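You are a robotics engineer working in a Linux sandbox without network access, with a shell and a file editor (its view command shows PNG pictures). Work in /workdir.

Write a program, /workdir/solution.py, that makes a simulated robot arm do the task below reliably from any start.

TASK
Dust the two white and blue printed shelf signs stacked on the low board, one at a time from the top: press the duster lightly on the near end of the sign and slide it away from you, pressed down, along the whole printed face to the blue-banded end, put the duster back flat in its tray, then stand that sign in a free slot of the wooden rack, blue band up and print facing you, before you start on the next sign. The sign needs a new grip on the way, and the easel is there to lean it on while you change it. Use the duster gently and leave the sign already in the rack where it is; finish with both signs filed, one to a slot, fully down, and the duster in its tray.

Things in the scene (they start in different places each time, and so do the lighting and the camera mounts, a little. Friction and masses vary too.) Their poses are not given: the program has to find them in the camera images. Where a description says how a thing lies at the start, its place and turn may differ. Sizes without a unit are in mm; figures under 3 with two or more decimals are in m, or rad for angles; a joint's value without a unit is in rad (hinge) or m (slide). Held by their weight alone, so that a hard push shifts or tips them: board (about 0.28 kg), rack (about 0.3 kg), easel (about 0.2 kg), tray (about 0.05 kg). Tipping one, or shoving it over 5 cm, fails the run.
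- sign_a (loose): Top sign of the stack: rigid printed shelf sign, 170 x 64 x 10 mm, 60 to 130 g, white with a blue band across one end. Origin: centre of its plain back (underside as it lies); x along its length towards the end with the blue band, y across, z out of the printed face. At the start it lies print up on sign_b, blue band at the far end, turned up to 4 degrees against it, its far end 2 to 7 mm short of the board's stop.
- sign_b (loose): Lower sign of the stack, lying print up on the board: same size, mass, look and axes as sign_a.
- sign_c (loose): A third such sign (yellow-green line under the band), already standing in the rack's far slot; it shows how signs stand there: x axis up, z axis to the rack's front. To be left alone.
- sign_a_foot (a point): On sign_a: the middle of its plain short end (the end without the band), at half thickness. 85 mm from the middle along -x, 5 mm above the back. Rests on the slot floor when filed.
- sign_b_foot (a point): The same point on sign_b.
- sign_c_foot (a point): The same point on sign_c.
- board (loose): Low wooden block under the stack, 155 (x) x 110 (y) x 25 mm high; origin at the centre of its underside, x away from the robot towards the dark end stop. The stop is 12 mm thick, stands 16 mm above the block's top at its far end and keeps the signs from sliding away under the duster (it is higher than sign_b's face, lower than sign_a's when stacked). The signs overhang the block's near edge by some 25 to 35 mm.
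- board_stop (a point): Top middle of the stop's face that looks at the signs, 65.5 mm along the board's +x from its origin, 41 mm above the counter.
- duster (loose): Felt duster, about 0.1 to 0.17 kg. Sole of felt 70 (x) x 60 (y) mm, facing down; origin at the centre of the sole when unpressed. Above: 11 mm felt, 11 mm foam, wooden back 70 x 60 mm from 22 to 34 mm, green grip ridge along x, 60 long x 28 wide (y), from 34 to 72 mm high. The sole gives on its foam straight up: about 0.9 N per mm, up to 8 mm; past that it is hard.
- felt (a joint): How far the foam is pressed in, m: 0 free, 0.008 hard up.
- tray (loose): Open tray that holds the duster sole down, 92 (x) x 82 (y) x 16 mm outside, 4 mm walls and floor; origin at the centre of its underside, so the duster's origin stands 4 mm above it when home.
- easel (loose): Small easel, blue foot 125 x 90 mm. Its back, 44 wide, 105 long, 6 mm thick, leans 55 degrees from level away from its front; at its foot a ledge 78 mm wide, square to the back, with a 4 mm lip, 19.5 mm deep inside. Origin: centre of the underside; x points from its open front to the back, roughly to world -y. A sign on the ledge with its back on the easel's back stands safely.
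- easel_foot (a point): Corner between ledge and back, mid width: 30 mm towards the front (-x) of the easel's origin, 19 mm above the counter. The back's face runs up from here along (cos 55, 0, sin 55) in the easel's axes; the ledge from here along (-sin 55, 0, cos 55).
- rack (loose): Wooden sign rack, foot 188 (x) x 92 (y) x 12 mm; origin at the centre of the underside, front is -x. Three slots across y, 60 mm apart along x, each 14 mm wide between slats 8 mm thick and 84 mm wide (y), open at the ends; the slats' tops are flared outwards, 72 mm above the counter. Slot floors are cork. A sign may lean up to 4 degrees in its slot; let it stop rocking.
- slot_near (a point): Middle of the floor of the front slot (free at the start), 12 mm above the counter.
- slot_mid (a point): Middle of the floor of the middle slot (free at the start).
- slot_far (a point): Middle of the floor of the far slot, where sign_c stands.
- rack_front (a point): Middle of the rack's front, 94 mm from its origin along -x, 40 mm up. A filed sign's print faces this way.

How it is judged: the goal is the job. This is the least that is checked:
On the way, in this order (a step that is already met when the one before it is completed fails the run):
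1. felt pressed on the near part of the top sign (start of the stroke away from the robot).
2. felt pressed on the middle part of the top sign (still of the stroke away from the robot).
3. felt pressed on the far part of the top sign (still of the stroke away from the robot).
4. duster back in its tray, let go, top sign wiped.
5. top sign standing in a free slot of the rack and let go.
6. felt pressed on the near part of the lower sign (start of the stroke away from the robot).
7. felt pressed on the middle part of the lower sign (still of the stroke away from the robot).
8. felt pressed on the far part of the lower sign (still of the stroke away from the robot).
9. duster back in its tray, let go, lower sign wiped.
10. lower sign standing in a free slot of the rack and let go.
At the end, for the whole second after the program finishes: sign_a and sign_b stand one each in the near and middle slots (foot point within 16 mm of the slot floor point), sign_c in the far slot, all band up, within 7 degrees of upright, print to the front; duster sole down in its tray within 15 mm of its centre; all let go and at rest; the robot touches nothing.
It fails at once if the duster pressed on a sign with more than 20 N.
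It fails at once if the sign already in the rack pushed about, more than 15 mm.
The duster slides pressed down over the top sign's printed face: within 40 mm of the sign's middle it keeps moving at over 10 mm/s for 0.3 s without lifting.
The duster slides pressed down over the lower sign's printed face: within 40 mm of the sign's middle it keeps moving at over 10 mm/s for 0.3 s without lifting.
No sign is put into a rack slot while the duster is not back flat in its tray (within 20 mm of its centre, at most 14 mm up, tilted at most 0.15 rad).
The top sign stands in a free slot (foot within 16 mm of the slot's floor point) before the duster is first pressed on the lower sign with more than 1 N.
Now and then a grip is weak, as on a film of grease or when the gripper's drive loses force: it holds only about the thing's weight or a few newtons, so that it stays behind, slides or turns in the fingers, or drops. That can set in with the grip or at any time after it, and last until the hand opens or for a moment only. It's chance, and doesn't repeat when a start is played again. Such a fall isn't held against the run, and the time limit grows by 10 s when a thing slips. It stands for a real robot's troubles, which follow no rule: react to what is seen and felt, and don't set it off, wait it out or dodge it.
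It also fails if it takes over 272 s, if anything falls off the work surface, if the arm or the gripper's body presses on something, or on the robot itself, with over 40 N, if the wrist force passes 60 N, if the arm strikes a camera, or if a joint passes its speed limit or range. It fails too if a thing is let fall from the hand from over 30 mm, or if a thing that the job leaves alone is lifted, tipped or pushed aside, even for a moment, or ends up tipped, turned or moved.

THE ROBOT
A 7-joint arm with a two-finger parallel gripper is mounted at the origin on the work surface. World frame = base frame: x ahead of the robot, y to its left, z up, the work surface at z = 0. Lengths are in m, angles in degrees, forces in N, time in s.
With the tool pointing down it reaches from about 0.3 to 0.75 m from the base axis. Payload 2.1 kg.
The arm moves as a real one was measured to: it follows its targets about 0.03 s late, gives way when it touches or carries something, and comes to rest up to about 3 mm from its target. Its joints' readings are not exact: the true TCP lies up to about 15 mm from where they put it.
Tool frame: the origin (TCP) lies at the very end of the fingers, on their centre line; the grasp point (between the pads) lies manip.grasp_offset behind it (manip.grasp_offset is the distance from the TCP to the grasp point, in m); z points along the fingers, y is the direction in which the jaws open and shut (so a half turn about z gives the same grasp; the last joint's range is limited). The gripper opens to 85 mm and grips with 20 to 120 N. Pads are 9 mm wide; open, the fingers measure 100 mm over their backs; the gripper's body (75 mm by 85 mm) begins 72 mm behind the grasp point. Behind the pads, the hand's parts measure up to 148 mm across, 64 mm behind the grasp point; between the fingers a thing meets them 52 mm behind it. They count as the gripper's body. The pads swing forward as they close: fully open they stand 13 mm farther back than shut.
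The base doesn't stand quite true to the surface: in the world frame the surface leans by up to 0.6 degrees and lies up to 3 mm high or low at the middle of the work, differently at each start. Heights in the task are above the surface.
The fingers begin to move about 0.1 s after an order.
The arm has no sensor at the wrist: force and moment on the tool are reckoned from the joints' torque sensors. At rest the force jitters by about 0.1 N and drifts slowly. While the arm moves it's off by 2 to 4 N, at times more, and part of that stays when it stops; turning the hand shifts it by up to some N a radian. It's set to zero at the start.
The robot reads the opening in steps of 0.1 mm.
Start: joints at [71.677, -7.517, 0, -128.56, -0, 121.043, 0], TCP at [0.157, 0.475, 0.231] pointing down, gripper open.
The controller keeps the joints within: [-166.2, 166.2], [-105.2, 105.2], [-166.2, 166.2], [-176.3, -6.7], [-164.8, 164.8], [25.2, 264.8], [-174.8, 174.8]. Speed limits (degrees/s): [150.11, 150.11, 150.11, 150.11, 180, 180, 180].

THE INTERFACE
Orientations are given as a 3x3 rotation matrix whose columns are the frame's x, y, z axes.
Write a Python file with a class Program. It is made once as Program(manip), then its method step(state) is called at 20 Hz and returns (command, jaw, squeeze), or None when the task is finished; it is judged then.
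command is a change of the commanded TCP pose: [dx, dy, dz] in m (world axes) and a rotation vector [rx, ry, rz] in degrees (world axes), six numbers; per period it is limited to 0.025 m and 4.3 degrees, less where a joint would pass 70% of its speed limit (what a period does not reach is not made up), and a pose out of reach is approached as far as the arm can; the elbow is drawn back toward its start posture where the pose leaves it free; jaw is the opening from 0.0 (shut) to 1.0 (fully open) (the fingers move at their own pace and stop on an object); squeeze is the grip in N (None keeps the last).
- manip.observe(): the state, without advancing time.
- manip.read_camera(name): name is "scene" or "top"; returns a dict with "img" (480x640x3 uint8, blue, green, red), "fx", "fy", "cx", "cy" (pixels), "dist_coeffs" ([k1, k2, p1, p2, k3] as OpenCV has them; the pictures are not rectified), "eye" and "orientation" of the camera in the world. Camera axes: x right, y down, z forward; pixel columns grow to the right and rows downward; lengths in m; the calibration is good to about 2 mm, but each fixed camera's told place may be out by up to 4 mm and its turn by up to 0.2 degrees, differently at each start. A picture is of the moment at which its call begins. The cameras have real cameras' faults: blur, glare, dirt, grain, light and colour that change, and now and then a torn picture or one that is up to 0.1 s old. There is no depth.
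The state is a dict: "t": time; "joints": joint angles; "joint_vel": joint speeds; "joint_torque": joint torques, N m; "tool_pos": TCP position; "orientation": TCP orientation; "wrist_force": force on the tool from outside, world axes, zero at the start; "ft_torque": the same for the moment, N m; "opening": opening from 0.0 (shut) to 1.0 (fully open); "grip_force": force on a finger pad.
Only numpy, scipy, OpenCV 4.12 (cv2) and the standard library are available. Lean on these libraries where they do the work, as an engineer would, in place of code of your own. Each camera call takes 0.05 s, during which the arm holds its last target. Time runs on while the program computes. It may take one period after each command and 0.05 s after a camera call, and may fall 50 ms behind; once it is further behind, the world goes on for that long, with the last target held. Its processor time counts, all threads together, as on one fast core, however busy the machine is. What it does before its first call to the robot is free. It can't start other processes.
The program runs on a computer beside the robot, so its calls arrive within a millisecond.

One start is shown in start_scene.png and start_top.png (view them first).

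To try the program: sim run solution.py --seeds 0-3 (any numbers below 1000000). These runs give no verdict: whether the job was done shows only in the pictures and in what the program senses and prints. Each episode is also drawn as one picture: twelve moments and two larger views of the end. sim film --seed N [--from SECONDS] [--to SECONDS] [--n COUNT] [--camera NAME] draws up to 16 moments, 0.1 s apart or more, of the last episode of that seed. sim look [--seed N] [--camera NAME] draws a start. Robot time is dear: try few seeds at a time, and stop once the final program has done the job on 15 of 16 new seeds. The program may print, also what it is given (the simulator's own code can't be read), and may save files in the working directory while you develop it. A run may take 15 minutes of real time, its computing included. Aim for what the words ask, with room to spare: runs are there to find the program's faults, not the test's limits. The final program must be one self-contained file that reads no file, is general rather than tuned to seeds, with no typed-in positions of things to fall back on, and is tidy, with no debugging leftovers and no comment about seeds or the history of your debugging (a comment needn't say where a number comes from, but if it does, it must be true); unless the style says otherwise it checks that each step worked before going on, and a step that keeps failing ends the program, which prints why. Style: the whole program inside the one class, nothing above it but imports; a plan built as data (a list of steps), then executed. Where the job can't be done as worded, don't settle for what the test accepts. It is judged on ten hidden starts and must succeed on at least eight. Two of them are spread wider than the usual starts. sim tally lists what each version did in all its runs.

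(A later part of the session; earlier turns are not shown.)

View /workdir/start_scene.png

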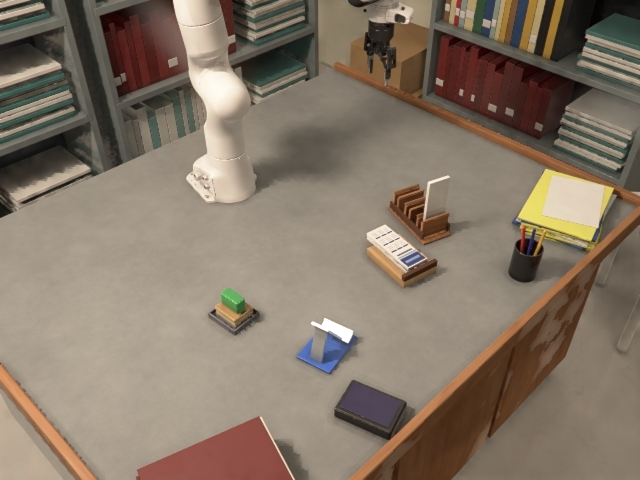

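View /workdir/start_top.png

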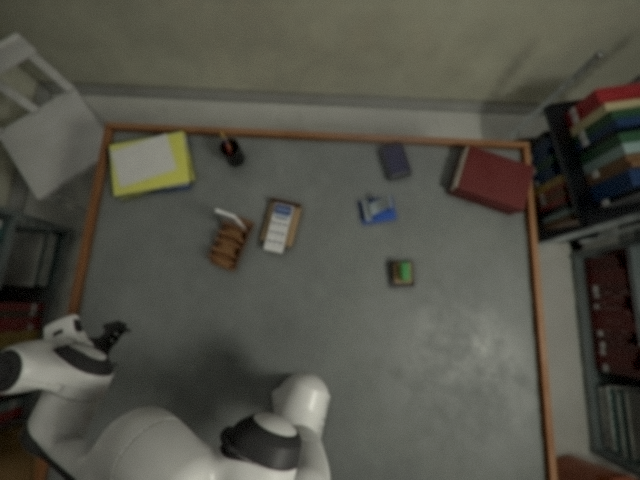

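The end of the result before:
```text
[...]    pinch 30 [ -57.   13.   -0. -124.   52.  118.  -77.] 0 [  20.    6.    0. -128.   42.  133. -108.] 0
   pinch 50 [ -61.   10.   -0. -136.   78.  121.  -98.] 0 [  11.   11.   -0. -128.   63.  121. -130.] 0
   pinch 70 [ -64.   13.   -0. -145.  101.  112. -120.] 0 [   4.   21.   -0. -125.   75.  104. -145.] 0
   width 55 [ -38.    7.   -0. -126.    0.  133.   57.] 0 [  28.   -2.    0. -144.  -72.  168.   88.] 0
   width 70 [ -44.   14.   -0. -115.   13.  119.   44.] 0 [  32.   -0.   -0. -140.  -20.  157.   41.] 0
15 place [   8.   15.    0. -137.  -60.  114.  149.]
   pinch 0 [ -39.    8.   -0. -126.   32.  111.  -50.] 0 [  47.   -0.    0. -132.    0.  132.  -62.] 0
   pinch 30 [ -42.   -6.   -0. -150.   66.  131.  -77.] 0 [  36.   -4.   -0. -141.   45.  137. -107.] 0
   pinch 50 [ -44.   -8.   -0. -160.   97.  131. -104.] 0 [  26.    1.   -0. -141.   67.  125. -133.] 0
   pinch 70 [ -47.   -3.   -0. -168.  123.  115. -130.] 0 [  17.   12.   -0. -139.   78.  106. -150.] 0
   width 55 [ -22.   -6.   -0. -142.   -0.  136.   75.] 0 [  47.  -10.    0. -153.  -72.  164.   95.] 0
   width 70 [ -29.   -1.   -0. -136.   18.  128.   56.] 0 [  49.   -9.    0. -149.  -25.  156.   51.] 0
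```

```bash
cd /workdir; cat > solution.py <<'E'
from types import SimpleNamespace

import cv2
import numpy as np
from scipy.spatial.transform import Rotation


class Program:
    """Dusts two stacked shelf signs and files them in the rack, changing the grip on the easel.

    Things and the hand are found by fitting box models to the pictures. Sightings of the hand and
    fingertip touches calibrate the arm against the scene camera and the counter, so all poses
    (4x4, m) are in one frame whose z = 0 is the counter. Actions are generators that yield one
    arm command a period and raise RuntimeError when a check fails.
    """

    PERIOD = 0.05
    TRIES = 4
    STROKE = 0.085
    SQUEEZE = 50
    PRESS = 0.0045  # foam travel while dusting: about 4 N
    SLOTS = (0.0, -0.06)  # along the rack's x, in the order they are filled
    LINKS = ((0, 0, 0.333), (-90, 0, 0), (90, 0, 0.316), (90, 0.0825, 0),
             (-90, -0.0825, 0.384), (90, 0, 0), (90, 0.088, 0))  # twist, length, offset
    TOOL_LENGTH = 0.29843
    # Prior spread of the calibration: 7 joint zeros, base shift, base turn, scale.
    ARM_SPREAD = np.array([0.006] * 7 + [0.005] * 3 + [0.006] * 3 + [0.004])
    BLUR = {"scene": 0.55, "top": 1.3}  # pixels
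    OPPONENT = np.float32([[0.2, 0.2, 0.2], [0, -0.7, 0.7], [-0.8, 0.4, 0.4]])  # to light, red, yellow
    COLOURS = {"white": (235, 235, 235), "band": (150, 75, 50), "pale": (225, 180, 135),
               "ink": (150, 125, 115), "pine": (95, 145, 190), "teak": (50, 80, 130),
               "dark": (40, 45, 65), "blue": (160, 70, 35), "metal": (145, 145, 145),
               "green": (75, 160, 60), "foam": (90, 135, 150), "black": (45, 45, 45),
               "pad": (100, 100, 100), "counter": (140, 140, 140), "unknown": (140, 140, 140)}
    FLAT = (6, 6, 0, 0, 0, 4)  # slack of a thing that lies flat: mm and degrees along its own axes

    def __init__(self, manip):
        cv2.setNumThreads(1)
        self.manip = manip
        self.links = [self.pose(roll=twist) @ self.pose((a, 0, d)) for twist, a, d in self.LINKS]
        self.models = self.build_models()
        self.things = {}
        self.held = None
        self.in_hand = None
        self.held_width = None
        self.calibration = np.zeros(len(self.ARM_SPREAD))
        self.sightings = []
        self.top_shift = np.zeros(2)
        self.jaw = 1.0
        self.state = self.aim = self.sent = self.home = None
        self.runner = self.execute(self.build_plan())

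    def step(self, state):
        self.state = state
        command = next(self.runner, None)
        return None if command is None else (command, self.jaw, self.SQUEEZE)

    # ---------------------------------------------------------------- plan

    def build_plan(self):
        def entry(title, action, *args):
            return SimpleNamespace(title=title, action=action, args=args)

        plan = [entry("survey the counter", self.survey)]
        plan += [entry(f"calibrate at the {name}", self.calibrate_at, name) for name in ("rack", "board", "easel", "tray")]
        for sign, slot in zip(("sign_a", "sign_b"), self.SLOTS):
            plan += [entry("take the duster", self.take_duster),
                     entry(f"dust {sign}", self.dust, sign),
                     entry("put the duster back", self.return_duster),
                     entry(f"pick up {sign}", self.take_flat, sign),
                     entry(f"lean {sign} on the easel", self.lean, sign),
                     entry(f"take {sign} by its top", self.take_top, sign),
                     entry(f"file {sign}", self.file, sign, slot)]
        return plan

    def execute(self, plan):
        self.aim = self.sent = self.home = self.tool()
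        for step in plan:
            print(f"{self.state['t']:5.1f} s  {step.title}")
            try:
                yield from step.action(*step.args)
            except RuntimeError as fault:
                print(f"Stopping: could not {step.title}: {fault}")
                return

    # ---------------------------------------------------------------- steps

    def survey(self):
        """Find every thing: colour patches suggest places, the models decide and refine."""
        self.jaw = 0.0
        yield from self.wait(0.05)
        views = [self.picture("scene", 5), self.picture("top", 5)]
        light, red, yellow = np.moveaxis(cv2.GaussianBlur(views[1].image, (0, 0), 1), 2, 0)
        wood = (red > 0.1 * light) & (yellow > 0.15 * light)
        origin = np.eye(4)
        groups = [({"easel": origin}, yellow < -0.4 * light, 0.01, -90),
                  ({"tray": origin, "duster": self.pose((0, 0, 0.003))}, (red < -0.25 * light) & (yellow > 0), 0.07, 0),
                  ({"rack": origin, "sign_c": self.in_slot(origin, 0.06)}, wood, 0.05, 0),
                  ({"board": origin, "sign_b": self.pose((-0.024, 0, 0.025)),
                    "sign_a": self.pose((-0.024, 0, 0.035))}, wood, 0.03, 0)]
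        shifts = []
        for members, mask, height, facing in groups:
            model = [(colour, at @ place, half) for name, at in members.items()
                     for colour, place, half in self.models[name]]
            guesses = [self.pose((*spot, 0), facing + turn) for spot in self.patches(views[1], mask, height)[:6]
                       for turn in range(-60, 61, 15)]
            match, found = self.search(views, model, guesses, 0.05)
            self.require(match > 0.4, f"the {next(iter(members))} is not in sight")
            _, found = self.search(views, model, [found @ self.pose(yaw=turn) for turn in range(-12, 13, 3)], 0.012)
            self.things.update({name: found @ at for name, at in members.items()})
            shifts.append(self.fit(views, {name: (0, 6, 2, 2, 3, 0) if name == "sign_c" else self.FLAT
                                           for name in members}))
        self.top_shift = self.top_shift + np.mean(shifts, 0)

    def calibrate_at(self, name):
        """Show the shut hand to the camera and touch down with it, on the stack or beside the thing."""
        spot = (self.things["sign_a"] @ self.pose((0, 0, 0.01)))[:3, 3] if name == "board" else self.free_spot(name)
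        towards = self.picture("scene", 1).eye - spot
        down = self.pose(spot, np.degrees(np.arctan2(towards[1], towards[0])), roll=180)
        doubt = 0.012 if self.sightings else 0.025
        self.jaw = 0.0
        yield from self.travel(self.raised(down, doubt + 0.006))
        yield from self.settle()
        self.require(self.sight_hand(0.035), "the hand is not in sight")
        self.require((yield from self.feel(self.raised(self.aim, -2 * doubt - 0.012), 0.015)), "felt no surface")
        self.add_sighting(lambda tool: tool[2, 3:], spot[2:], 0.0003)
        yield from self.move(self.raised(self.aim, 0.03))

    def take_duster(self):
        grip = self.pose((0, 0, 0.039), roll=180)
        self.jaw = 0.06 / self.STROKE
        yield from self.travel(self.raised(self.things["duster"] @ grip, 0.06))
        yield from self.look({"duster": self.FLAT, "tray": self.FLAT})
        yield from self.move(self.things["duster"] @ grip, speed=0.1)
        yield from self.grasp("duster", 0.028)
        self.in_hand = self.in_hand @ self.pose((0, 0, -0.0004))
        yield from self.move(self.raised(self.aim, 0.035), speed=0.1)

    def dust(self, sign):
        """One pressed stroke from the plain end to the banded end."""
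        def sole_at(x, height):
            return self.holding_at(self.things[sign] @ self.pose((x, 0, 0.01 + height)))

        yield from self.travel(sole_at(-0.054, 0.025))
        yield from self.look({sign: self.FLAT, "duster": (4, 0.5, 0.5, 0, 2, 0)})
        yield from self.move(sole_at(-0.054, 0.006))
        yield from self.slide(sole_at(-0.054, -self.PRESS), 0.012)
        yield from self.settle()
        yield from self.slide(sole_at(0.054 if sign == "sign_a" else 0.05, -self.PRESS), 0.04)
        yield from self.wait(0.2)
        yield from self.slide(self.raised(self.aim, 0.01), 0.015)
        yield from self.move(self.raised(self.aim, 0.02))

    def return_duster(self):
        def sole_at(height):
            return self.holding_at(self.things["tray"] @ self.pose((0, 0, 0.004 + height)))

        yield from self.travel(sole_at(0.03))
        yield from self.look({"tray": (2, 2, 0, 0, 0, 1), "duster": (4, 0.5, 0.5, 0, 2, 0)})
        yield from self.move(sole_at(0.018))
        yield from self.slide(sole_at(-0.0015), 0.03)
        yield from self.release(0.06, 0.06)
        yield from self.look({"duster": self.FLAT, "tray": self.FLAT})

    def take_flat(self, sign):
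        """Grip the lying sign across its width, the fingertips clear of what it lies on."""
        grip = self.pose((0, 0, 0.0023 - self.finger_lag(0.064)), roll=180)
        self.jaw = 1.0
        yield from self.travel(self.raised(self.things[sign] @ grip, 0.045))
        yield from self.look({sign: self.FLAT})
        yield from self.move(self.raised(self.things[sign] @ grip, 0.008), speed=0.1)
        yield from self.slide(self.things[sign] @ grip, 0.02)
        yield from self.grasp(sign, 0.064)
        yield from self.move(self.raised(self.aim, 0.03), speed=0.08)

    def lean(self, sign):
        def sign_at(up, out):
            return self.holding_at(self.on_easel() @ self.pose((up, 0, out)))

        yield from self.travel(sign_at(0.025, 0.025))
        yield from self.look({sign: (4, 0.5, 1, 0, 3, 0)})
        yield from self.move(sign_at(0.012, 0.004), speed=0.06)
        yield from self.settle()
        yield from self.feel(sign_at(-0.002, 0.003), 0.015)
        yield from self.release(self.STROKE, 0.06)
        self.things[sign] = self.on_easel()

    def take_top(self, sign):
        """Pinch the banded end, the hand swung towards the robot as far as the reach demands."""
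        grips = [self.pose((0.067, 0, 0.005), yaw=-swing) @ self.pose((-0.01, 0, 0), pitch=-90) @ self.pose(yaw=90)
                 for swing in range(0, 71, 10)]
        back = self.pose((0, 0, -0.055))
        grip = next((g for g in grips if self.joints_for(self.things[sign] @ g @ back)[3] < -62), grips[-1])
        self.jaw = 0.04 / self.STROKE
        yield from self.travel(self.things[sign] @ grip @ back)
        yield from self.look({"easel": (2, 2, 0, 0, 0, 1), sign: (1, 3, 2, 0, 1.5, 0)})
        yield from self.move(self.things[sign] @ grip, speed=0.08)
        yield from self.grasp(sign, 0.01)
        yield from self.move(self.holding_at(self.things[sign] @ self.pose((0.02, 0, 0.004))), speed=0.06)
        yield from self.move(self.raised(self.aim, 0.03))

    def file(self, sign, slot):
        def foot_at(height):
            return self.holding_at(self.raised(self.in_slot(self.things["rack"], slot), height))

        yield from self.travel(foot_at(0.08))
        yield from self.look({sign: (3, 3, 1, 0, 0.7, 3)})
        yield from self.move(foot_at(0.068))
        yield from self.settle()
        yield from self.feel(foot_at(-0.008), 0.025)
        yield from self.release(0.032, 0.06)
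        self.things[sign] = self.in_slot(self.things["rack"], slot)
        yield from self.look({sign: (3, 3, 3, 0, 3, 1)})

    # ---------------------------------------------------------------- places

    @staticmethod
    def require(condition, fault):
        if not condition:
            raise RuntimeError(fault)

    @staticmethod
    def pose(xyz=(0, 0, 0), yaw=0.0, pitch=0.0, roll=0.0):
        """Pose from a position and z-y-x angles in degrees."""
        out = np.eye(4)
        if yaw or pitch or roll:
            out[:3, :3] = Rotation.from_euler("ZYX", [yaw, pitch, roll], degrees=True).as_matrix()
        out[:3, 3] = xyz
        return out

    @staticmethod
    def nudge(shift, turn):
        """Pose from a position and a rotation vector in rad."""
        out = np.eye(4)
        out[:3, :3] = cv2.Rodrigues(np.array(turn, float))[0]
        out[:3, 3] = shift
        return out

    @staticmethod
    def difference(goal, start):
        """Shift and rotation vector (rad) from one pose to another, in world axes."""
        return np.r_[goal[:3, 3] - start[:3, 3], Rotation.from_matrix(goal[:3, :3] @ start[:3, :3].T).as_rotvec()]

    def raised(self, pose, height):
        return self.pose((0, 0, height)) @ pose

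    def in_slot(self, rack, slot):
        return rack @ self.pose((slot + 0.005, 0, 0.097), pitch=-90)

    def on_easel(self):
        return self.things["easel"] @ self.pose((-0.03, 0, 0.019), pitch=-55) @ self.pose((0.085, 0, 0))

    def holding_at(self, pose):
        """The tool pose that puts the held thing at the given pose."""
        return pose @ np.linalg.inv(self.in_hand)

    @staticmethod
    def corners(model, pose):
        """Corner points (boxes, 8, 3) of a model."""
        signs = np.mgrid[-1:2:2, -1:2:2, -1:2:2].reshape(3, -1).T
        places = pose @ np.array([place for _, place, _ in model])
        halves = np.array([half for *_, half in model])
        return (signs * halves[:, None]) @ places[:, :3, :3].transpose(0, 2, 1) + places[:, None, :3, 3]

    def footprint(self, name, points):
        """Level distances of the points from the thing's outline, and the thing's height."""
        corners = self.corners(self.models[name], self.things[name]).reshape(-1, 3)
        middle, size, angle = cv2.minAreaRect(np.float32(corners[:, :2]))
        local = (points[..., :2] - middle) @ self.pose(yaw=angle)[:2, :2]
        return np.linalg.norm(np.maximum(np.abs(local) - np.divide(size, 2), 0), axis=-1), corners[:, 2].max()

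    def free_spot(self, name):
        """The bare place nearest to a thing, on the robot's side of it, with room for the hand."""
        grid = np.mgrid[0.2:0.7:0.01, -0.6:0.6:0.01, 0:1].reshape(3, -1).T
        centre = self.things[name][:3, 3]
        reach = np.linalg.norm(grid, axis=1)
        free = (reach > 0.36) & (reach < max(np.linalg.norm(centre), 0.45))
        for other in self.things:
            distance, height = self.footprint(other, grid)
            free &= distance > (0.09 if height > 0.09 else 0.07)
        return grid[free][np.linalg.norm(grid[free] - centre, axis=1).argmin()]

    # ---------------------------------------------------------------- arm model

    def frames(self, joints):
        """Poses of the seven joints and the tool, for joint angles in rad."""
        out = [np.eye(4)]
        for link, angle in zip(self.links, joints):
            out.append(out[-1] @ link @ self.nudge((0, 0, 0), (0, 0, angle)))
        return np.array(out[1:] + [out[-1] @ self.pose((0, 0, self.TOOL_LENGTH))])

    def joints_for(self, goal):
        """Joint angles (degrees) that bring the tool to the goal, or near it, with the elbow up."""
        joints = np.r_[np.arctan2(goal[1, 3], goal[0, 3]), np.radians([10, 0, -120, 0, 130, 0])]
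        for _ in range(30):
            frames = self.frames(joints)
            axes = frames[:7, :3, 2]
            jacobian = np.hstack([np.cross(axes, frames[7, :3, 3] - frames[:7, :3, 3]), axes]).T
            jacobian[:, 2] = 0
            change = jacobian.T @ np.linalg.solve(jacobian @ jacobian.T + 1e-3 * np.eye(6),
                                                  self.difference(goal, frames[7]))
            joints += change / max(1, np.abs(change).max() / 0.25)
        return np.degrees(joints)

    def tool(self, calibration=None):
        """Where the tool is, by the joint readings and the calibration."""
        fix = (self.calibration if calibration is None else calibration) * self.ARM_SPREAD
        pose = self.nudge(fix[7:10], fix[10:13]) @ self.frames(np.radians(self.state["joints"]) + fix[:7])[7]
        pose[:3, 3] *= 1 + fix[13]
        return pose

    def correction(self):
        """The transform from the arm's own idea of the tool pose to the calibrated one."""
        told = self.pose(self.state["tool_pos"])
        told[:3, :3] = self.state["orientation"]
        return self.tool() @ np.linalg.inv(told)

    def add_sighting(self, measure, value, noise):
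        """Note that measure(tool pose) equals value, and solve the calibration anew, discounting outliers."""
        now = measure(self.tool())
        slopes = np.transpose([measure(self.tool(self.calibration + 0.1 * e)) - now
                               for e in np.eye(len(self.calibration))]) / 0.1
        self.sightings.extend(np.column_stack([slopes, value - now + slopes @ self.calibration]) / noise)
        rows, values = np.array(self.sightings)[:, :-1], np.array(self.sightings)[:, -1]
        weights = np.ones(len(values))
        for _ in range(5):
            self.calibration = np.linalg.solve(rows.T * weights @ rows + np.eye(rows.shape[1]), rows.T * weights @ values)
            weights = 1 / (1 + (rows @ self.calibration - values) ** 2 / 6)
        self.aim = self.correction() @ self.sent

    @staticmethod
    def finger_lag(gap):
        """How far behind the TCP the fingertips stand at a given gap."""
        return 0.0572 - np.sqrt(0.0575 ** 2 - (gap / 2 - 0.0057) ** 2)

    def gap(self):
        return self.state["opening"] * self.STROKE

    # ---------------------------------------------------------------- motion

    def send(self, aim, trim=0.0):
        """Command one period; trim is added to make up for the arm's give."""
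        target = np.linalg.inv(self.correction()) @ aim
        change = self.difference(target, self.sent) + trim
        self.aim, self.sent = aim, target
        yield np.r_[change[:3], np.degrees(change[3:])]
        if self.held:
            self.things[self.held] = self.tool() @ self.in_hand
            self.require(self.gap() > self.held_width - 0.005, f"the {self.held} slipped out of the fingers")

    def wait(self, seconds):
        for _ in range(round(seconds / self.PERIOD)):
            yield from self.send(self.aim)

    def settle(self):
        """Trim the command until the tool rests at its aim."""
        yield from self.wait(0.15)
        for _ in range(16):
            error = self.difference(self.aim, self.tool())
            if np.linalg.norm(error[:3]) < 0.0005 and np.linalg.norm(error[3:]) < 0.004:
                break
            yield from self.send(self.aim, np.clip(0.3 * error, -0.01, 0.01))
        self.require(np.linalg.norm(error[:3]) < 0.004, "the arm did not reach its place")

    def between(self, start, goal):
        """Function giving the pose at a share of the way; heading and tilt change apart, so the wrist never wraps."""
        def split(pose):
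            x, y, z = -pose[:3, 2]
            tilt = np.array([-y, x, 0]) / np.sinc(np.arccos(np.clip(z, -1, 1)) / np.pi)
            level = self.nudge((0, 0, 0), -tilt) @ pose
            return np.r_[pose[:3, 3], tilt, np.degrees(np.arctan2(level[1, 0], level[0, 0]))]

        def at(share):
            mix = first + share * (last - first)
            return self.nudge(mix[:3], mix[3:6]) @ self.pose(yaw=mix[6], roll=180)

        first, last = split(start), split(goal)
        turn = np.hypot(np.degrees(np.linalg.norm((last - first)[3:6])), last[6] - first[6])
        return at, np.linalg.norm((last - first)[:3]), turn

    def move(self, goal, speed=0.3):
        """Straight move that starts and stops softly, and gives up if it runs into something."""
        at, length, turn = self.between(self.aim, goal)
        seconds = max(1.57 * length / speed, 1.57 * turn / 70, np.sqrt(length / 0.2), 0.2)
        for phase in np.linspace(0, np.pi, int(seconds / self.PERIOD) + 2)[1:]:
            yield from self.send(at((1 - np.cos(phase)) / 2))
            self.require(np.linalg.norm(self.state["wrist_force"]) < 20, "the hand ran into something")

    def travel(self, goal):
        """Go to the goal, no higher than it takes for the hand and its load to clear the things on the way."""
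        at, _, _ = self.between(self.aim, goal)
        points = self.corners(self.hand_model(max(self.gap(), self.jaw * self.STROKE)), np.eye(4)).reshape(-1, 3)
        if self.held:
            points = np.vstack([points, self.corners(self.models[self.held], self.in_hand).reshape(-1, 3)])
        path = np.array([at(share) for share in np.linspace(0, 1, 25)])
        swept = points @ path[:, :3, :3].transpose(0, 2, 1)
        swept[..., :2] += path[:, None, :2, 3]
        cruise = 0.02 - swept[..., 2].min()
        for name in self.things.keys() - {self.held}:
            distance, height = self.footprint(name, swept)
            cruise = max(cruise, height + 0.018 - swept[..., 2][distance < 0.025].min(initial=1))
        start, end = [self.raised(pose, max(cruise - pose[2, 3], 0)) for pose in (self.aim, goal)]
        for waypoint in (start, end, goal):
            if np.abs(waypoint - self.aim).max() > 1e-4:
                yield from self.move(waypoint)

    def steady(self, goal, speed):
        """The poses, one a period, of a straight move at a constant speed."""
        at, length, _ = self.between(self.aim, goal)
        return [at(share) for share in np.linspace(0, 1, int(length / speed / self.PERIOD) + 2)[1:]]

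    def slide(self, goal, speed):
        """Steady move under light contact."""
        for aim in self.steady(goal, speed):
            yield from self.send(aim)
            self.require(np.linalg.norm(self.state["wrist_force"]) < 13, "met too much resistance")

    def feel(self, goal, speed):
        """Steady move that stops at a contact and eases off; tells whether there was one."""
        heading = goal[:3, 3] - self.aim[:3, 3]
        heading /= np.linalg.norm(heading)
        pushes, lags = [], []
        for aim in self.steady(goal, speed):
            yield from self.send(aim)
            pushes.append(-self.state["wrist_force"] @ heading)
            lags.append(self.difference(aim, self.tool())[:3] @ heading)
            stalled = len(lags) > 7 and lags[-1] - np.median(lags[-8:-2]) > 0.0005
            if pushes[-1] - pushes[0] > 9 or stalled and pushes[-1] - np.median(pushes[-10:-2]) > 3:
                yield from self.send(self.pose(-heading * (lags[-1] - 0.001)) @ aim)
                return True
        return False

    def fingers(self, gap):
        """Order a gap and wait until the fingers have stopped."""
        self.jaw = gap / self.STROKE
        yield from self.wait(0.25)
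        for _ in range(20):
            before = self.gap()
            yield from self.wait(0.1)
            if abs(self.gap() - before) < 0.0003:
                break

    def grasp(self, name, width):
        """Shut the fingers on a thing, which centres and squares it between the pads."""
        yield from self.settle()
        yield from self.fingers(0)
        self.require(abs(self.gap() - width) < 0.004, f"the fingers stopped at {self.gap() * 1000:.0f} mm")
        middle = self.pose((0, 0, 0.005))
        in_hand = np.linalg.inv(self.tool()) @ self.things[name] @ middle
        in_hand[1, 3] = 0
        across = in_hand[:3, :3] @ np.round(in_hand[1, :3])
        in_hand[:3, :3] = Rotation.align_vectors([0, 1, 0], across)[0].as_matrix() @ in_hand[:3, :3]
        self.held, self.held_width, self.in_hand = name, width, in_hand @ np.linalg.inv(middle)

    def release(self, gap, retreat):
        yield from self.wait(0.15)
        self.held = None
        yield from self.fingers(gap)
        yield from self.move(self.aim @ self.pose((0, 0, -retreat)), speed=0.12)

    # ---------------------------------------------------------------- models

    def box(self, colour, x, y, z, frame=np.eye(4)):
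        """One box of a model; each extent (mm) is a (from, to) pair or a centred width.

        The colour's first word names its usual shade; boxes of one full name share a fitted shade.
        """
        span = np.array([(-e / 2, e / 2) if np.isscalar(e) else sorted(e) for e in (x, y, z)]) / 1000
        return colour, frame @ self.pose(span.mean(1)), np.diff(span)[:, 0] / 2

    def build_models(self):
        box = self.box
        face = (10, 10.1)
        sign = [box("white", 170, 64, (0, 10)), box("band", (50, 82), 58, face),
                box("pale", (61.5, 70), 46, (10, 10.2)), box("pale", (42, 47), 58, face),
                box("ink", (32, 36), 49, face)]
        sign += [box("ink row", (x - 1.2, x + 1.2), 55, face) for x in (16, -17.5, -51)]
        board = [box("pine", 155, 110, (0, 25)), box("dark", (65.5, 77.5), 110, (25, 41)),
                 box("teak", (65.5, 77.6), 110.2, (0, 25))]
        duster = [box("black", 70, 60, (0, 11)), box("foam", 67, 58, (11, 22)),
                  box("pine", 70, 60, (22, 34)), box("green", 57, 26, (34, 71.5))]
        tray = [box("black floor", 92, 82, (0, 4))]
        rack = [box("teak foot", 188, 92, (0, 11))]
        for side in (-1, 1):
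            tray += [box("black", (42 * side, 46 * side), 82, (0, 16)),
                     box("black", 92, (37 * side, 41 * side), (0, 16))]
            rack.append(box("dark", 164, (40 * side, 46 * side), (11, 35)))
            for slot in (-60, 0, 60):
                flare = self.pose(((slot + 7 * side) / 1000, 0, 0.0635), pitch=32 * side)
                rack += [box("teak", (slot + 7 * side, slot + 15 * side), 84, (11, 63.5)),
                         box(f"teak flare {side}", (0, 5 * side), 84, (0, 10), flare)]
        back = self.pose((-0.03, 0, 0.019), pitch=-55)
        easel = [box("blue", 125, 90, (0, 6)), box("metal", (0, 105), 44, (-6, 0), back),
                 box("metal strut", 7, 32, (0, 86), self.pose((0.047, 0, 0), pitch=-17)),
                 box("metal ledge", (-9, 0), 78, (-6, 23), back), box("metal ledge", (0, 4), 78, (19.5, 23), back)]
        return {"sign_a": sign, "sign_b": sign, "sign_c": sign, "board": board, "duster": duster,
                "tray": tray, "rack": rack, "easel": easel}

    def hand_model(self, gap):
        """The gripper in the tool frame; the wrist above it only masks the picture."""
        base = self.pose((0, 0, -0.1626))
        parts = [self.box("black", 28, 71, (0, 65), base), self.box("black", 42, 47, (0, 74), base),
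                 self.box("unknown", (0, 90), 66, (-55, -20), base @ self.pose(yaw=45))]
        for yaw in (0, 45, 90, 135):
            parts += [self.box("black", 70, 29, (-25, 34), base @ self.pose(yaw=yaw)),
                      self.box("unknown", 92, 38, (-50, -18), base @ self.pose(yaw=yaw))]
        # Pivots of a finger's four-bar linkage, as y + iz in mm from the gripper's base.
        swing = np.exp(1j * (np.arccos((gap * 500 - 5.7) / 57.5) - np.arctan2(44, 37)))
        inner, outer = 13.2 + 60.9j, 30.6 + 54.9j
        knuckle, crank = inner + (37 + 44j) * swing, outer + (31.5 - 3.8j) * swing
        heel, tip = knuckle + 18 - 6.5j, knuckle - 7.5 + 44.5j
        bars = [("black", outer, crank, 18, 9, 4), ("black", crank - 2, heel - 2, 24, 11, 1),
                ("black", inner + 1.5, knuckle + 1.5, 23, 13, 4), ("black", heel, knuckle, 11, 6, 4),
                ("black", tip + 10.5 - 44.5j, tip + 10.5 - 12j, 11, 5, 0),
                ("pad", tip + 3.5 - 37.5j, tip + 3.5, 13, 7, 0)]
        for yaw in (0, 180):
            for colour, a, b, wide, thick, overhang in bars:
                frame = self.pose((0, a.real / 1000, a.imag / 1000), roll=np.angle(b - a, deg=True))
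                parts.append(self.box(f"{colour} {yaw}", wide, (-overhang, abs(b - a) + overhang), thick,
                                      base @ self.pose(yaw=yaw) @ frame))
        return parts

    # ---------------------------------------------------------------- vision

    def picture(self, camera, count=3):
        """A view: the trimmed mean of a few pictures, in opponent colours relative to the counter's."""
        shots = [self.manip.read_camera(camera) for _ in range(count)]
        shot = shots[0]
        stack = np.array([s["img"] for s in shots], np.float32)
        image = (stack.sum(0) - stack.min(0) - stack.max(0)) / (count - 2) if count > 2 else stack[0]
        view = SimpleNamespace(name=camera, eye=np.array(shot["eye"]), axes=np.array(shot["orientation"]),
                               barrel=shot["dist_coeffs"][0], focal=np.array([shot["fx"], shot["fy"]]),
                               centre=[shot["cx"], shot["cy"]] + self.top_shift * (camera == "top"))
        counter = np.mgrid[0.3:0.7:20j, -0.5:0.5:40j, 0:1].reshape(3, -1).T
        u, v = np.clip(self.project(view, counter), 0, (639, 479)).astype(int).T
        view.image = cv2.transform(image / np.maximum(np.median(image[v, u], 0), 1), self.OPPONENT)
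        if camera == "scene":  # its colour is more blurred than its brightness
            view.image[..., 1:] = (2 * view.image - cv2.GaussianBlur(view.image, (0, 0), 1))[..., 1:]
        return view

    @staticmethod
    def project(view, points):
        local = (points - view.eye) @ view.axes
        flat = local[..., :2] / local[..., 2:]
        return flat * (1 + view.barrel * (flat ** 2).sum(-1, keepdims=True)) * view.focal + view.centre

    @staticmethod
    def rays(view, u, v):
        """World directions (3, ...) through pixels, scaled to unit depth."""
        x, y = np.broadcast_arrays((u - view.centre[0]) / view.focal[0], (v - view.centre[1]) / view.focal[1])
        bend = view.barrel * (x * x + y * y)
        shrink = 1 / (1 + bend / (1 + bend) ** 2)
        return np.tensordot(view.axes, np.stack([x * shrink, y * shrink, np.ones_like(x)]), 1).astype(np.float32)

    def patches(self, view, mask, height):
        """Places, at the given height, of the mask's patches within the arm's reach; largest first."""
        mask = cv2.morphologyEx(mask.astype(np.uint8), cv2.MORPH_OPEN, np.ones((3, 3)))
        rays = self.rays(view, np.arange(640)[None], np.arange(480)[:, None])
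        ground = view.eye[:, None, None] + rays * (height - view.eye[2]) / rays[2]
        mask &= (np.hypot(ground[0], ground[1]) < 0.82) & (ground[0] > 0.15) & (np.abs(ground[1]) < 0.65)
        count, labels = cv2.connectedComponents(cv2.dilate(mask, np.ones((3, 3))))
        found = sorted((ground[:2, labels * mask == i] for i in range(1, count)), key=lambda p: -p.shape[1])
        return [patch.mean(1) for patch in found if patch.shape[1] >= 20]

    def draw(self, view, bodies, wanted, margin, fine):
        """Ray-cast the bodies {name: (model, pose)} in a window round the wanted ones, fine x fine rays a pixel.

        Gives each pixel's cover by each visible face (face 0 is the background), its depth and its owner.
        """
        outlines = {name: self.project(view, self.corners(*body)) for name, body in bodies.items()}
        extent = np.vstack([outlines[name] for name in wanted])
        low = np.clip(extent.min((0, 1)) - margin, 0, (632, 472)).astype(int)
        high = np.clip(extent.max((0, 1)) + margin + 1, low + 8, (640, 480)).astype(int)
        u, v = [a + (np.arange((b - a) * fine) + 0.5) / fine - 0.5 for a, b in zip(low, high)]
        rays = self.rays(view, u[None], v[:, None])
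        depth = np.full(rays.shape[1:], np.inf, np.float32)
        label = np.zeros(depth.shape, int)
        faces = {("", "counter", 0): (0, 1.0)}
        for name, (model, pose) in bodies.items():
            for (colour, place, half), outline in zip(model, outlines[name]):
                a, b = np.maximum(([outline.min(0), outline.max(0) + 1] - low + 0.5) * fine, 0).astype(int)
                part = np.s_[..., a[1]:b[1], a[0]:b[0]]
                if not depth[part].size:
                    continue
                at = np.float32(pose @ place)
                inverse = 1 / (np.tensordot(at[:3, :3].T, rays[part], 1) + 1e-12)
                middle = np.float32((at[:3, 3] - view.eye) @ at[:3, :3])[:, None, None] * inverse
                reach = np.float32(half)[:, None, None] * np.abs(inverse)
                entries = middle - reach
                hit = entries.max(0) < np.minimum((middle + reach).min(0), depth[part])
                ids = [faces.setdefault((name, colour, axis), (len(faces), 0.7 + 0.4 * abs(at[2, axis])))[0]
                       for axis in range(3)]
                depth[part][hit] = entries[:, hit].max(0)
                label[part][hit] = ids[0] + entries[:, hit].argmax(0)
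        width, height = high - low
        seen = np.bincount(np.append(label, 0), minlength=len(faces)) > 0
        label, count = (np.cumsum(seen) - 1)[label], seen.sum()
        cell = (np.arange(height * fine) // fine * width)[:, None] + np.arange(width * fine) // fine
        cover = np.bincount((cell * count + label).ravel(), minlength=width * height * count)
        cover = cover.reshape(height, width, count).astype(np.float32) / fine ** 2
        paints = np.float32([np.multiply(self.COLOURS[colour.split()[0]], shade / 140)
                             for (_, colour, _), (_, shade) in faces.items()])
        owners = np.array([name for name, *_ in faces])[seen]
        centres = np.s_[..., fine // 2::fine, fine // 2::fine]
        return SimpleNamespace(low=low, high=high, cover=self.blurred(cover, self.BLUR[view.name]),
                               paints=paints[seen] @ self.OPPONENT.T, owners=owners, owner=owners[label[centres]],
                               known=np.array([colour != "unknown" for _, colour, _ in faces])[seen],
                               image=view.image[low[1]:high[1], low[0]:high[0]],
                               rays=rays[centres], depth=depth[centres])

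    @staticmethod
    def blurred(image, sigma):
        return cv2.GaussianBlur(image, (0, 0), sigma).reshape(image.shape) if sigma else image

    def search(self, views, model, guesses, radius):
        """Slide each guessed pose over the counter; gives the best correlation with the views and its pose."""
        steps = np.linspace(-radius, radius, 2 * min(round(radius / 0.002), 50) + 1)
        shifts = np.stack(np.meshgrid(steps, steps, [0.0]), -1)[:, :, 0]
        best = (-1, None)
        for guess in guesses:
            score = 0
            for view in views:
                drawn = self.draw(view, {"it": (model, guess)}, ["it"], 4, 1)
                moved = np.float32(self.project(view, guess[:3, 3] + shifts) - self.project(view, guess[:3, 3]))
                pad = int(np.abs(moved).max()) + 2
                columns, rows = [np.arange(a - pad, b + pad) for a, b in zip(drawn.low, drawn.high)]
                window = view.image.take(rows, 0, mode="clip").take(columns, 1, mode="clip")
                match = cv2.matchTemplate(window, drawn.cover @ drawn.paints, cv2.TM_CCOEFF_NORMED)
                if view.name == "top":  # the two cameras may disagree by a few pixels
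                    match = cv2.dilate(match, np.ones((5, 5)))
                score = score + cv2.remap(match, moved + pad, None, cv2.INTER_LINEAR) / len(views)
            if score.max() > best[0]:
                best = (score.max(), self.pose(shifts.reshape(-1, 3)[score.argmax()]) @ guess)
        return best

    def compare(self, view, bodies, wanted, soften):
        """Normal equations for moving the wanted bodies (6 each) and the top picture (2) to match the view.

        Each face takes the shade that fits best, and the background is continued from around the bodies.
        """
        drawn = self.draw(view, bodies, wanted, 8, 2 if view.name == "top" or soften else 3)
        image, cover = self.blurred(drawn.image, soften), self.blurred(drawn.cover, soften)
        bare = np.dstack([image, np.ones_like(image[..., 0])]) * (cover[..., :1] > 0.97)
        bare = self.blurred(bare, 1.5 + 2 * soften) + 1e-4 * bare.mean((0, 1))
        behind = cover[..., :1] * bare[..., :3] / (bare[..., 3:] + 1e-12)
        used = (cover[..., 0] < 0.995) & (cover @ drawn.known > 0.95)
        shares = cover[used][:, 1:]
        paints = np.linalg.solve(shares.T @ shares + 0.3 * np.eye(shares.shape[1]),
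                                 shares.T @ (image - behind)[used] + 0.3 * drawn.paints[1:])
        drawing = behind + cover[..., 1:] @ paints
        slopes = np.stack([np.gradient(drawing, axis=1), np.gradient(drawing, axis=0)], -1)
        misfit = ((image - drawing) ** 2).sum(2)
        typical = 3 * np.median(np.append(misfit[used], 0)) + 1e-5
        weights = (typical + misfit) ** -0.5 / (1 + 2 * np.hypot(soften, self.BLUR[view.name]))
        # An edge moves with the body that is nearest to the camera there.
        reach = np.ones((5, 5) if soften or view.name == "top" else (3, 3))
        front = cv2.erode(np.minimum(drawn.depth, 8), reach)
        size = 6 * len(wanted) + 2
        normal, right = np.zeros((size, size)), np.zeros(size)
        for i, name in enumerate(wanted):
            pose = bodies[name][1]
            mine = used & (cv2.erode(np.where(drawn.owner == name, drawn.depth, 9), reach) <= front)
            points = view.eye + (drawn.rays[:, mine] * front[mine]).T
            flow = np.stack([self.project(view, points + 1e-4 * axis) - self.project(view, points)
                             for axis in pose[:3, :3].T], -1) / 1e-4
            along = -slopes[mine] @ flow
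            lever = (points - pose[:3, 3]) @ pose[:3, :3]
            rows = np.zeros((len(points), 3, size))
            rows[..., 6 * i:6 * i + 6] = np.concatenate([along, np.cross(lever[:, None], along)], -1)
            rows[..., -2:] = -slopes[mine] * (view.name == "top")
            rows = (rows * weights[mine][:, None, None]).reshape(-1, size)
            normal += rows.T @ rows
            right += rows.T @ ((image - drawing)[mine] * weights[mine][:, None]).ravel()
        return normal, right

    def bodies(self):
        """Everything that shows in a picture, the hand included."""
        if self.held:
            self.things[self.held] = self.tool() @ self.in_hand
        bodies = {name: (self.models[name], pose) for name, pose in self.things.items()}
        return {**bodies, "hand": (self.hand_model(self.gap()), self.tool())}

    def refine(self, views, bodies, slacks, schedule):
        """Move the bodies named in slacks to match the views, coarse to fine; gives the top picture's shift."""
        unit = np.repeat([1e-3, np.pi / 180], 3)
        slack = np.concatenate([unit * s for s in slacks.values()] + [[2.0, 2.0]])
        starts = dict(bodies)
        total = change = np.zeros(len(slack))
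        for soften in schedule:
            shifted = [SimpleNamespace(**{**vars(v), "centre": v.centre + change[-2:] * (v.name == "top")})
                       for v in views]
            normal, right = map(sum, zip(*[self.compare(view, bodies, list(slacks), soften) for view in shifted]))
            total = total + np.linalg.solve(slack[:, None] * normal * slack + np.eye(len(slack)), slack * right - total)
            change = total * slack
            for name, (shift, turn) in zip(slacks, change[:-2].reshape(-1, 2, 3)):
                bodies[name] = (starts[name][0], starts[name][1] @ self.nudge(shift, turn))
        return change[-2:]

    def fit(self, views, slacks):
        """Update the poses of the things named in slacks."""
        bodies = self.bodies()
        shift = self.refine(views, bodies, slacks, (1.5, 1.5, 1, 1, 0, 0, 0, 0))
        self.things.update({name: bodies[name][1] for name in slacks})
        if self.held:
            self.in_hand = np.linalg.inv(self.tool()) @ self.things[self.held]
        return shift

    def sight_hand(self, radius, view=None):
        """Find the hand in the scene camera and add that to the calibration; tells whether it was seen."""
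        view = view or self.picture("scene")
        bodies = self.bodies()
        model, tool = bodies["hand"]
        if radius:
            match, tool = self.search([view], model, [tool], radius)
            if match < 0.4:
                return False
        bodies["hand"] = (model, tool)
        self.refine([view], bodies, {"hand": (4, 4, 4, 0, 0, 0)}, (1, 1, 0, 0, 0))

        def pixel(pose):
            return self.project(view, (pose @ (0, 0, -0.07, 1))[:3])

        self.add_sighting(pixel, pixel(bodies["hand"][1]), 0.25)
        return True

    def look(self, slacks):
        """Come to rest, then measure the hand and the named things in one view."""
        yield from self.settle()
        yield from self.wait(0.15)
        view = self.picture("scene")
        self.sight_hand(0, view)
        self.fit([view], slacks)
E
cat > dev/wrap.py <<'E'


import pickle as _pk, time as _tm, copy as _cp
_Base = Program
class Program(_Base):
    def __init__(s, m):
        np.set_printoptions(precision=1, suppress=True, linewidth=200)
        s.log=[]; s.fits=[]; s.tag=''; s.out=[]
        super().__init__(m)
    def step(s, st):
        try: r=super().step(st)
        except Exception:
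            import traceback; traceback.print_exc(); r=None
        g=s.runner; tag=[]
        while g is not None and hasattr(g,'gi_code'): tag.append(g.gi_code.co_name); g=g.gi_yieldfrom
        s.log.append(('/'.join(tag[1:-1]),st,s.tool(),s.aim,s.held))
        if r is None:
            n='data/run_%d.pkl'%_tm.time_ns(); _pk.dump((s.log,s.fits[-50:],s.sightings,s.out),open(n,'wb')); print(n)
        return r
    def say(s,*a): s.out.append('%.1f '%s.state['t']+(s.log[-1][0].split('/')[0] if s.log else '')+' '+' '.join(map(str,a)))
    def add_sighting(s, m, v, n):
        k=1000 if len(v)==1 else 1; a=(v-m(s.tool()))*k
        super().add_sighting(m,v,n); s.say('   sight',a,'->',(v-m(s.tool()))*k)
    def fit(s, views, slacks, *a, **k):
        b0=s.bodies(); t=_tm.process_time(); r=super().fit(views,slacks,*a,**k)
        for n in slacks:
            d=s.difference(np.linalg.inv(b0[n][1])@s.things[n],np.eye(4)); s.say(' fit',n,d[:3]*1000,np.degrees(d[3:]),'%.2fs'%(_tm.process_time()-t))
        V=[]
        for v in views:
            v=_cp.copy(v); v.image=np.clip(v.image*60+100.5,0,255).astype(np.uint8); V.append(v)
        s.fits.append((s.state['t'],V,b0,s.bodies(),slacks,s.held))
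        return r
    def grasp(s,n,w):
        yield from super().grasp(n,w); s.say('grasp',n,'%.1f %.1f'%(s.gap()*1000,s.state['grip_force']),s.state['wrist_force'],s.state['joints'])
E
cat > dev/run.sh <<'E'
#!/bin/bash
cd /workdir; cat solution.py dev/wrap.py $2 > dev/dbg.py; sim run dev/dbg.py --seeds $1 > o.txt
python3 - <<'P'
import re,os
t=open('o.txt').read()
for b in re.split(r'(?m)^(?=seed \d+:)',t):
    m=re.search(r'data/run_\d+.pkl',b)
    if m: os.rename(m[0],'data/r%s.pkl'%re.match(r'seed (\d+)',b)[1])
print(t)
P
E
cat > dev/show.py <<'E'
import sys,pickle,numpy as np,cv2
sys.path.insert(0,'.'); from solution import Program
P=Program(None); log,fits,S,out=pickle.load(open(f'data/r{sys.argv[1]}.pkl','rb'))
lo,hi=map(float,sys.argv[2:4]) if len(sys.argv)>2 else (1,999)
print('\n'.join(o for o in out if lo<=float(o.split()[0])<=hi)); T=[]
for t,V,b0,b,sl,held in fits:
    if not lo<=t<=hi: continue
    v=V[0];im=np.clip(((v.image-100.)/60)@np.linalg.inv(P.OPPONENT).T*140,0,255).astype(np.uint8)
    c=np.vstack([P.project(v,P.corners(*b[n])).reshape(-1,2) for n in sl]);c=((c.min(0)+c.max(0))/2).astype(int)-[48,56];c=np.clip(c,0,(544,384))
    k=4;im=cv2.resize(im[c[1]:c[1]+96,c[0]:c[0]+96],None,fx=k,fy=k,interpolation=cv2.INTER_CUBIC)
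    for n in list(sl)+['hand']:
        m=b[n][0];m=m[:1] if 'sign' in n or n in('tray','rack') else [x for x in m if 'pad' in x[0]] if n=='hand' else m
        for q in P.project(v,P.corners(m,b[n][1])).reshape(-1,2): cv2.circle(im,tuple(((q-c+.5)*k).astype(int)),1,(0,255,255) if n=='hand' else (0,0,255),-1)
    cv2.putText(im,'%.1f'%t,(3,14),0,.5,(0,0,255));T.append(im)
T=T[:20]
while len(T)%4:T.append(T[0]*0)
cv2.imwrite('pics/show.png',np.vstack([np.hstack(T[i:i+4]) for i in range(0,len(T),4)]))
E
chmod +x dev/run.sh; time dev/run.sh 2; python3 dev/show.py 2
```

View /workdir/pics/show.png

```text
seed 2: ran (47.23 s, 1.78 s of it while the program computed)
  peaks (forces smoothed over 0.04 s; joint_speed as a share of its limit): {'wrist_N': 33.72, 'joint_speed': 0.32}
  printed:
      0.0 s  survey the counter
      0.1 s  calibrate at the rack
      8.1 s  calibrate at the board
     12.9 s  calibrate at the easel
     18.8 s  calibrate at the tray
     22.5 s  take the duster
     27.1 s  dust sign_a
     35.4 s  put the duster back
     40.9 s  pick up sign_a
    Stopping: could not pick up sign_a: the fingers stopped at 0 mm
    data/run_1799217158876678098.pkl
seed 2 drawn, picture: /workdir/pics/film_19_2.png
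1 run

5.6 calibrate_at    sight [ 0.5 -6. ] -> [ 0. -0.]
7.7 calibrate_at    sight [-17.5] -> [-0.1]
10.8 calibrate_at    sight [-3.   0.8] -> [-0.2  0.1]
12.5 calibrate_at    sight [0.7] -> [0.]
16.7 calibrate_at    sight [-2.   0.7] -> [-0.1  0. ]
18.4 calibrate_at    sight [2.3] -> [0.1]
20.5 calibrate_at    sight [-0.2 -0.3] -> [-0.1 -0.2]
22.1 calibrate_at    sight [0.7] -> [0.4]
24.4 take_duster    sight [-0.  -0.2] -> [-0.  -0.1]
24.4 take_duster  fit duster [-0.1 -0.4  0. ] [ 0.   0.  -0.2] 0.05s
24.4 take_duster  fit tray [0.3 0.6 0. ] [ 0.   0.  -0.3] 0.05s
26.5 take_duster grasp duster 26.3 51.1 [-1.4 -1.7  1. ] [ -16.2   16.4    2.6 -129.2   -0.9  145.4    2.5]
29.4 dust    sight [ 0.1 -0.2] -> [ 0.  -0.1]
29.4 dust  fit sign_a [0.2 1.  0. ] [ 0.   0.  -0.8] 0.09s
29.4 dust  fit duster [-3.  -0.5 -0.5] [-0.   0.4  0. ] 0.09s
37.7 return_duster    sight [-0.3  0.2] -> [-0.2  0.2]
37.7 return_duster  fit tray [ 0.6 -3.7  0. ] [0.  0.  0.1] 0.06s
37.7 return_duster  fit duster [-3.7 -0.7 -0.3] [-0.  0. -0.] 0.06s
40.9 return_duster    sight [-0.  -0.1] -> [-0.  -0.1]
40.9 return_duster  fit duster [ 5.  -5.3 -0. ] [-0.   0.  -0.9] 0.06s
40.9 return_duster  fit tray [ 0.  -0.6  0. ] [ 0.   0.  -0.1] 0.06s
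42.9 take_flat    sight [ 0.  -0.5] -> [ 0.  -0.4]
42.9 take_flat  fit sign_a [-0.  -0.9  0. ] [0.  0.  1.2] 0.07s

real	0m38.034s
user	0m0.053s
sys	0m0.005s
```

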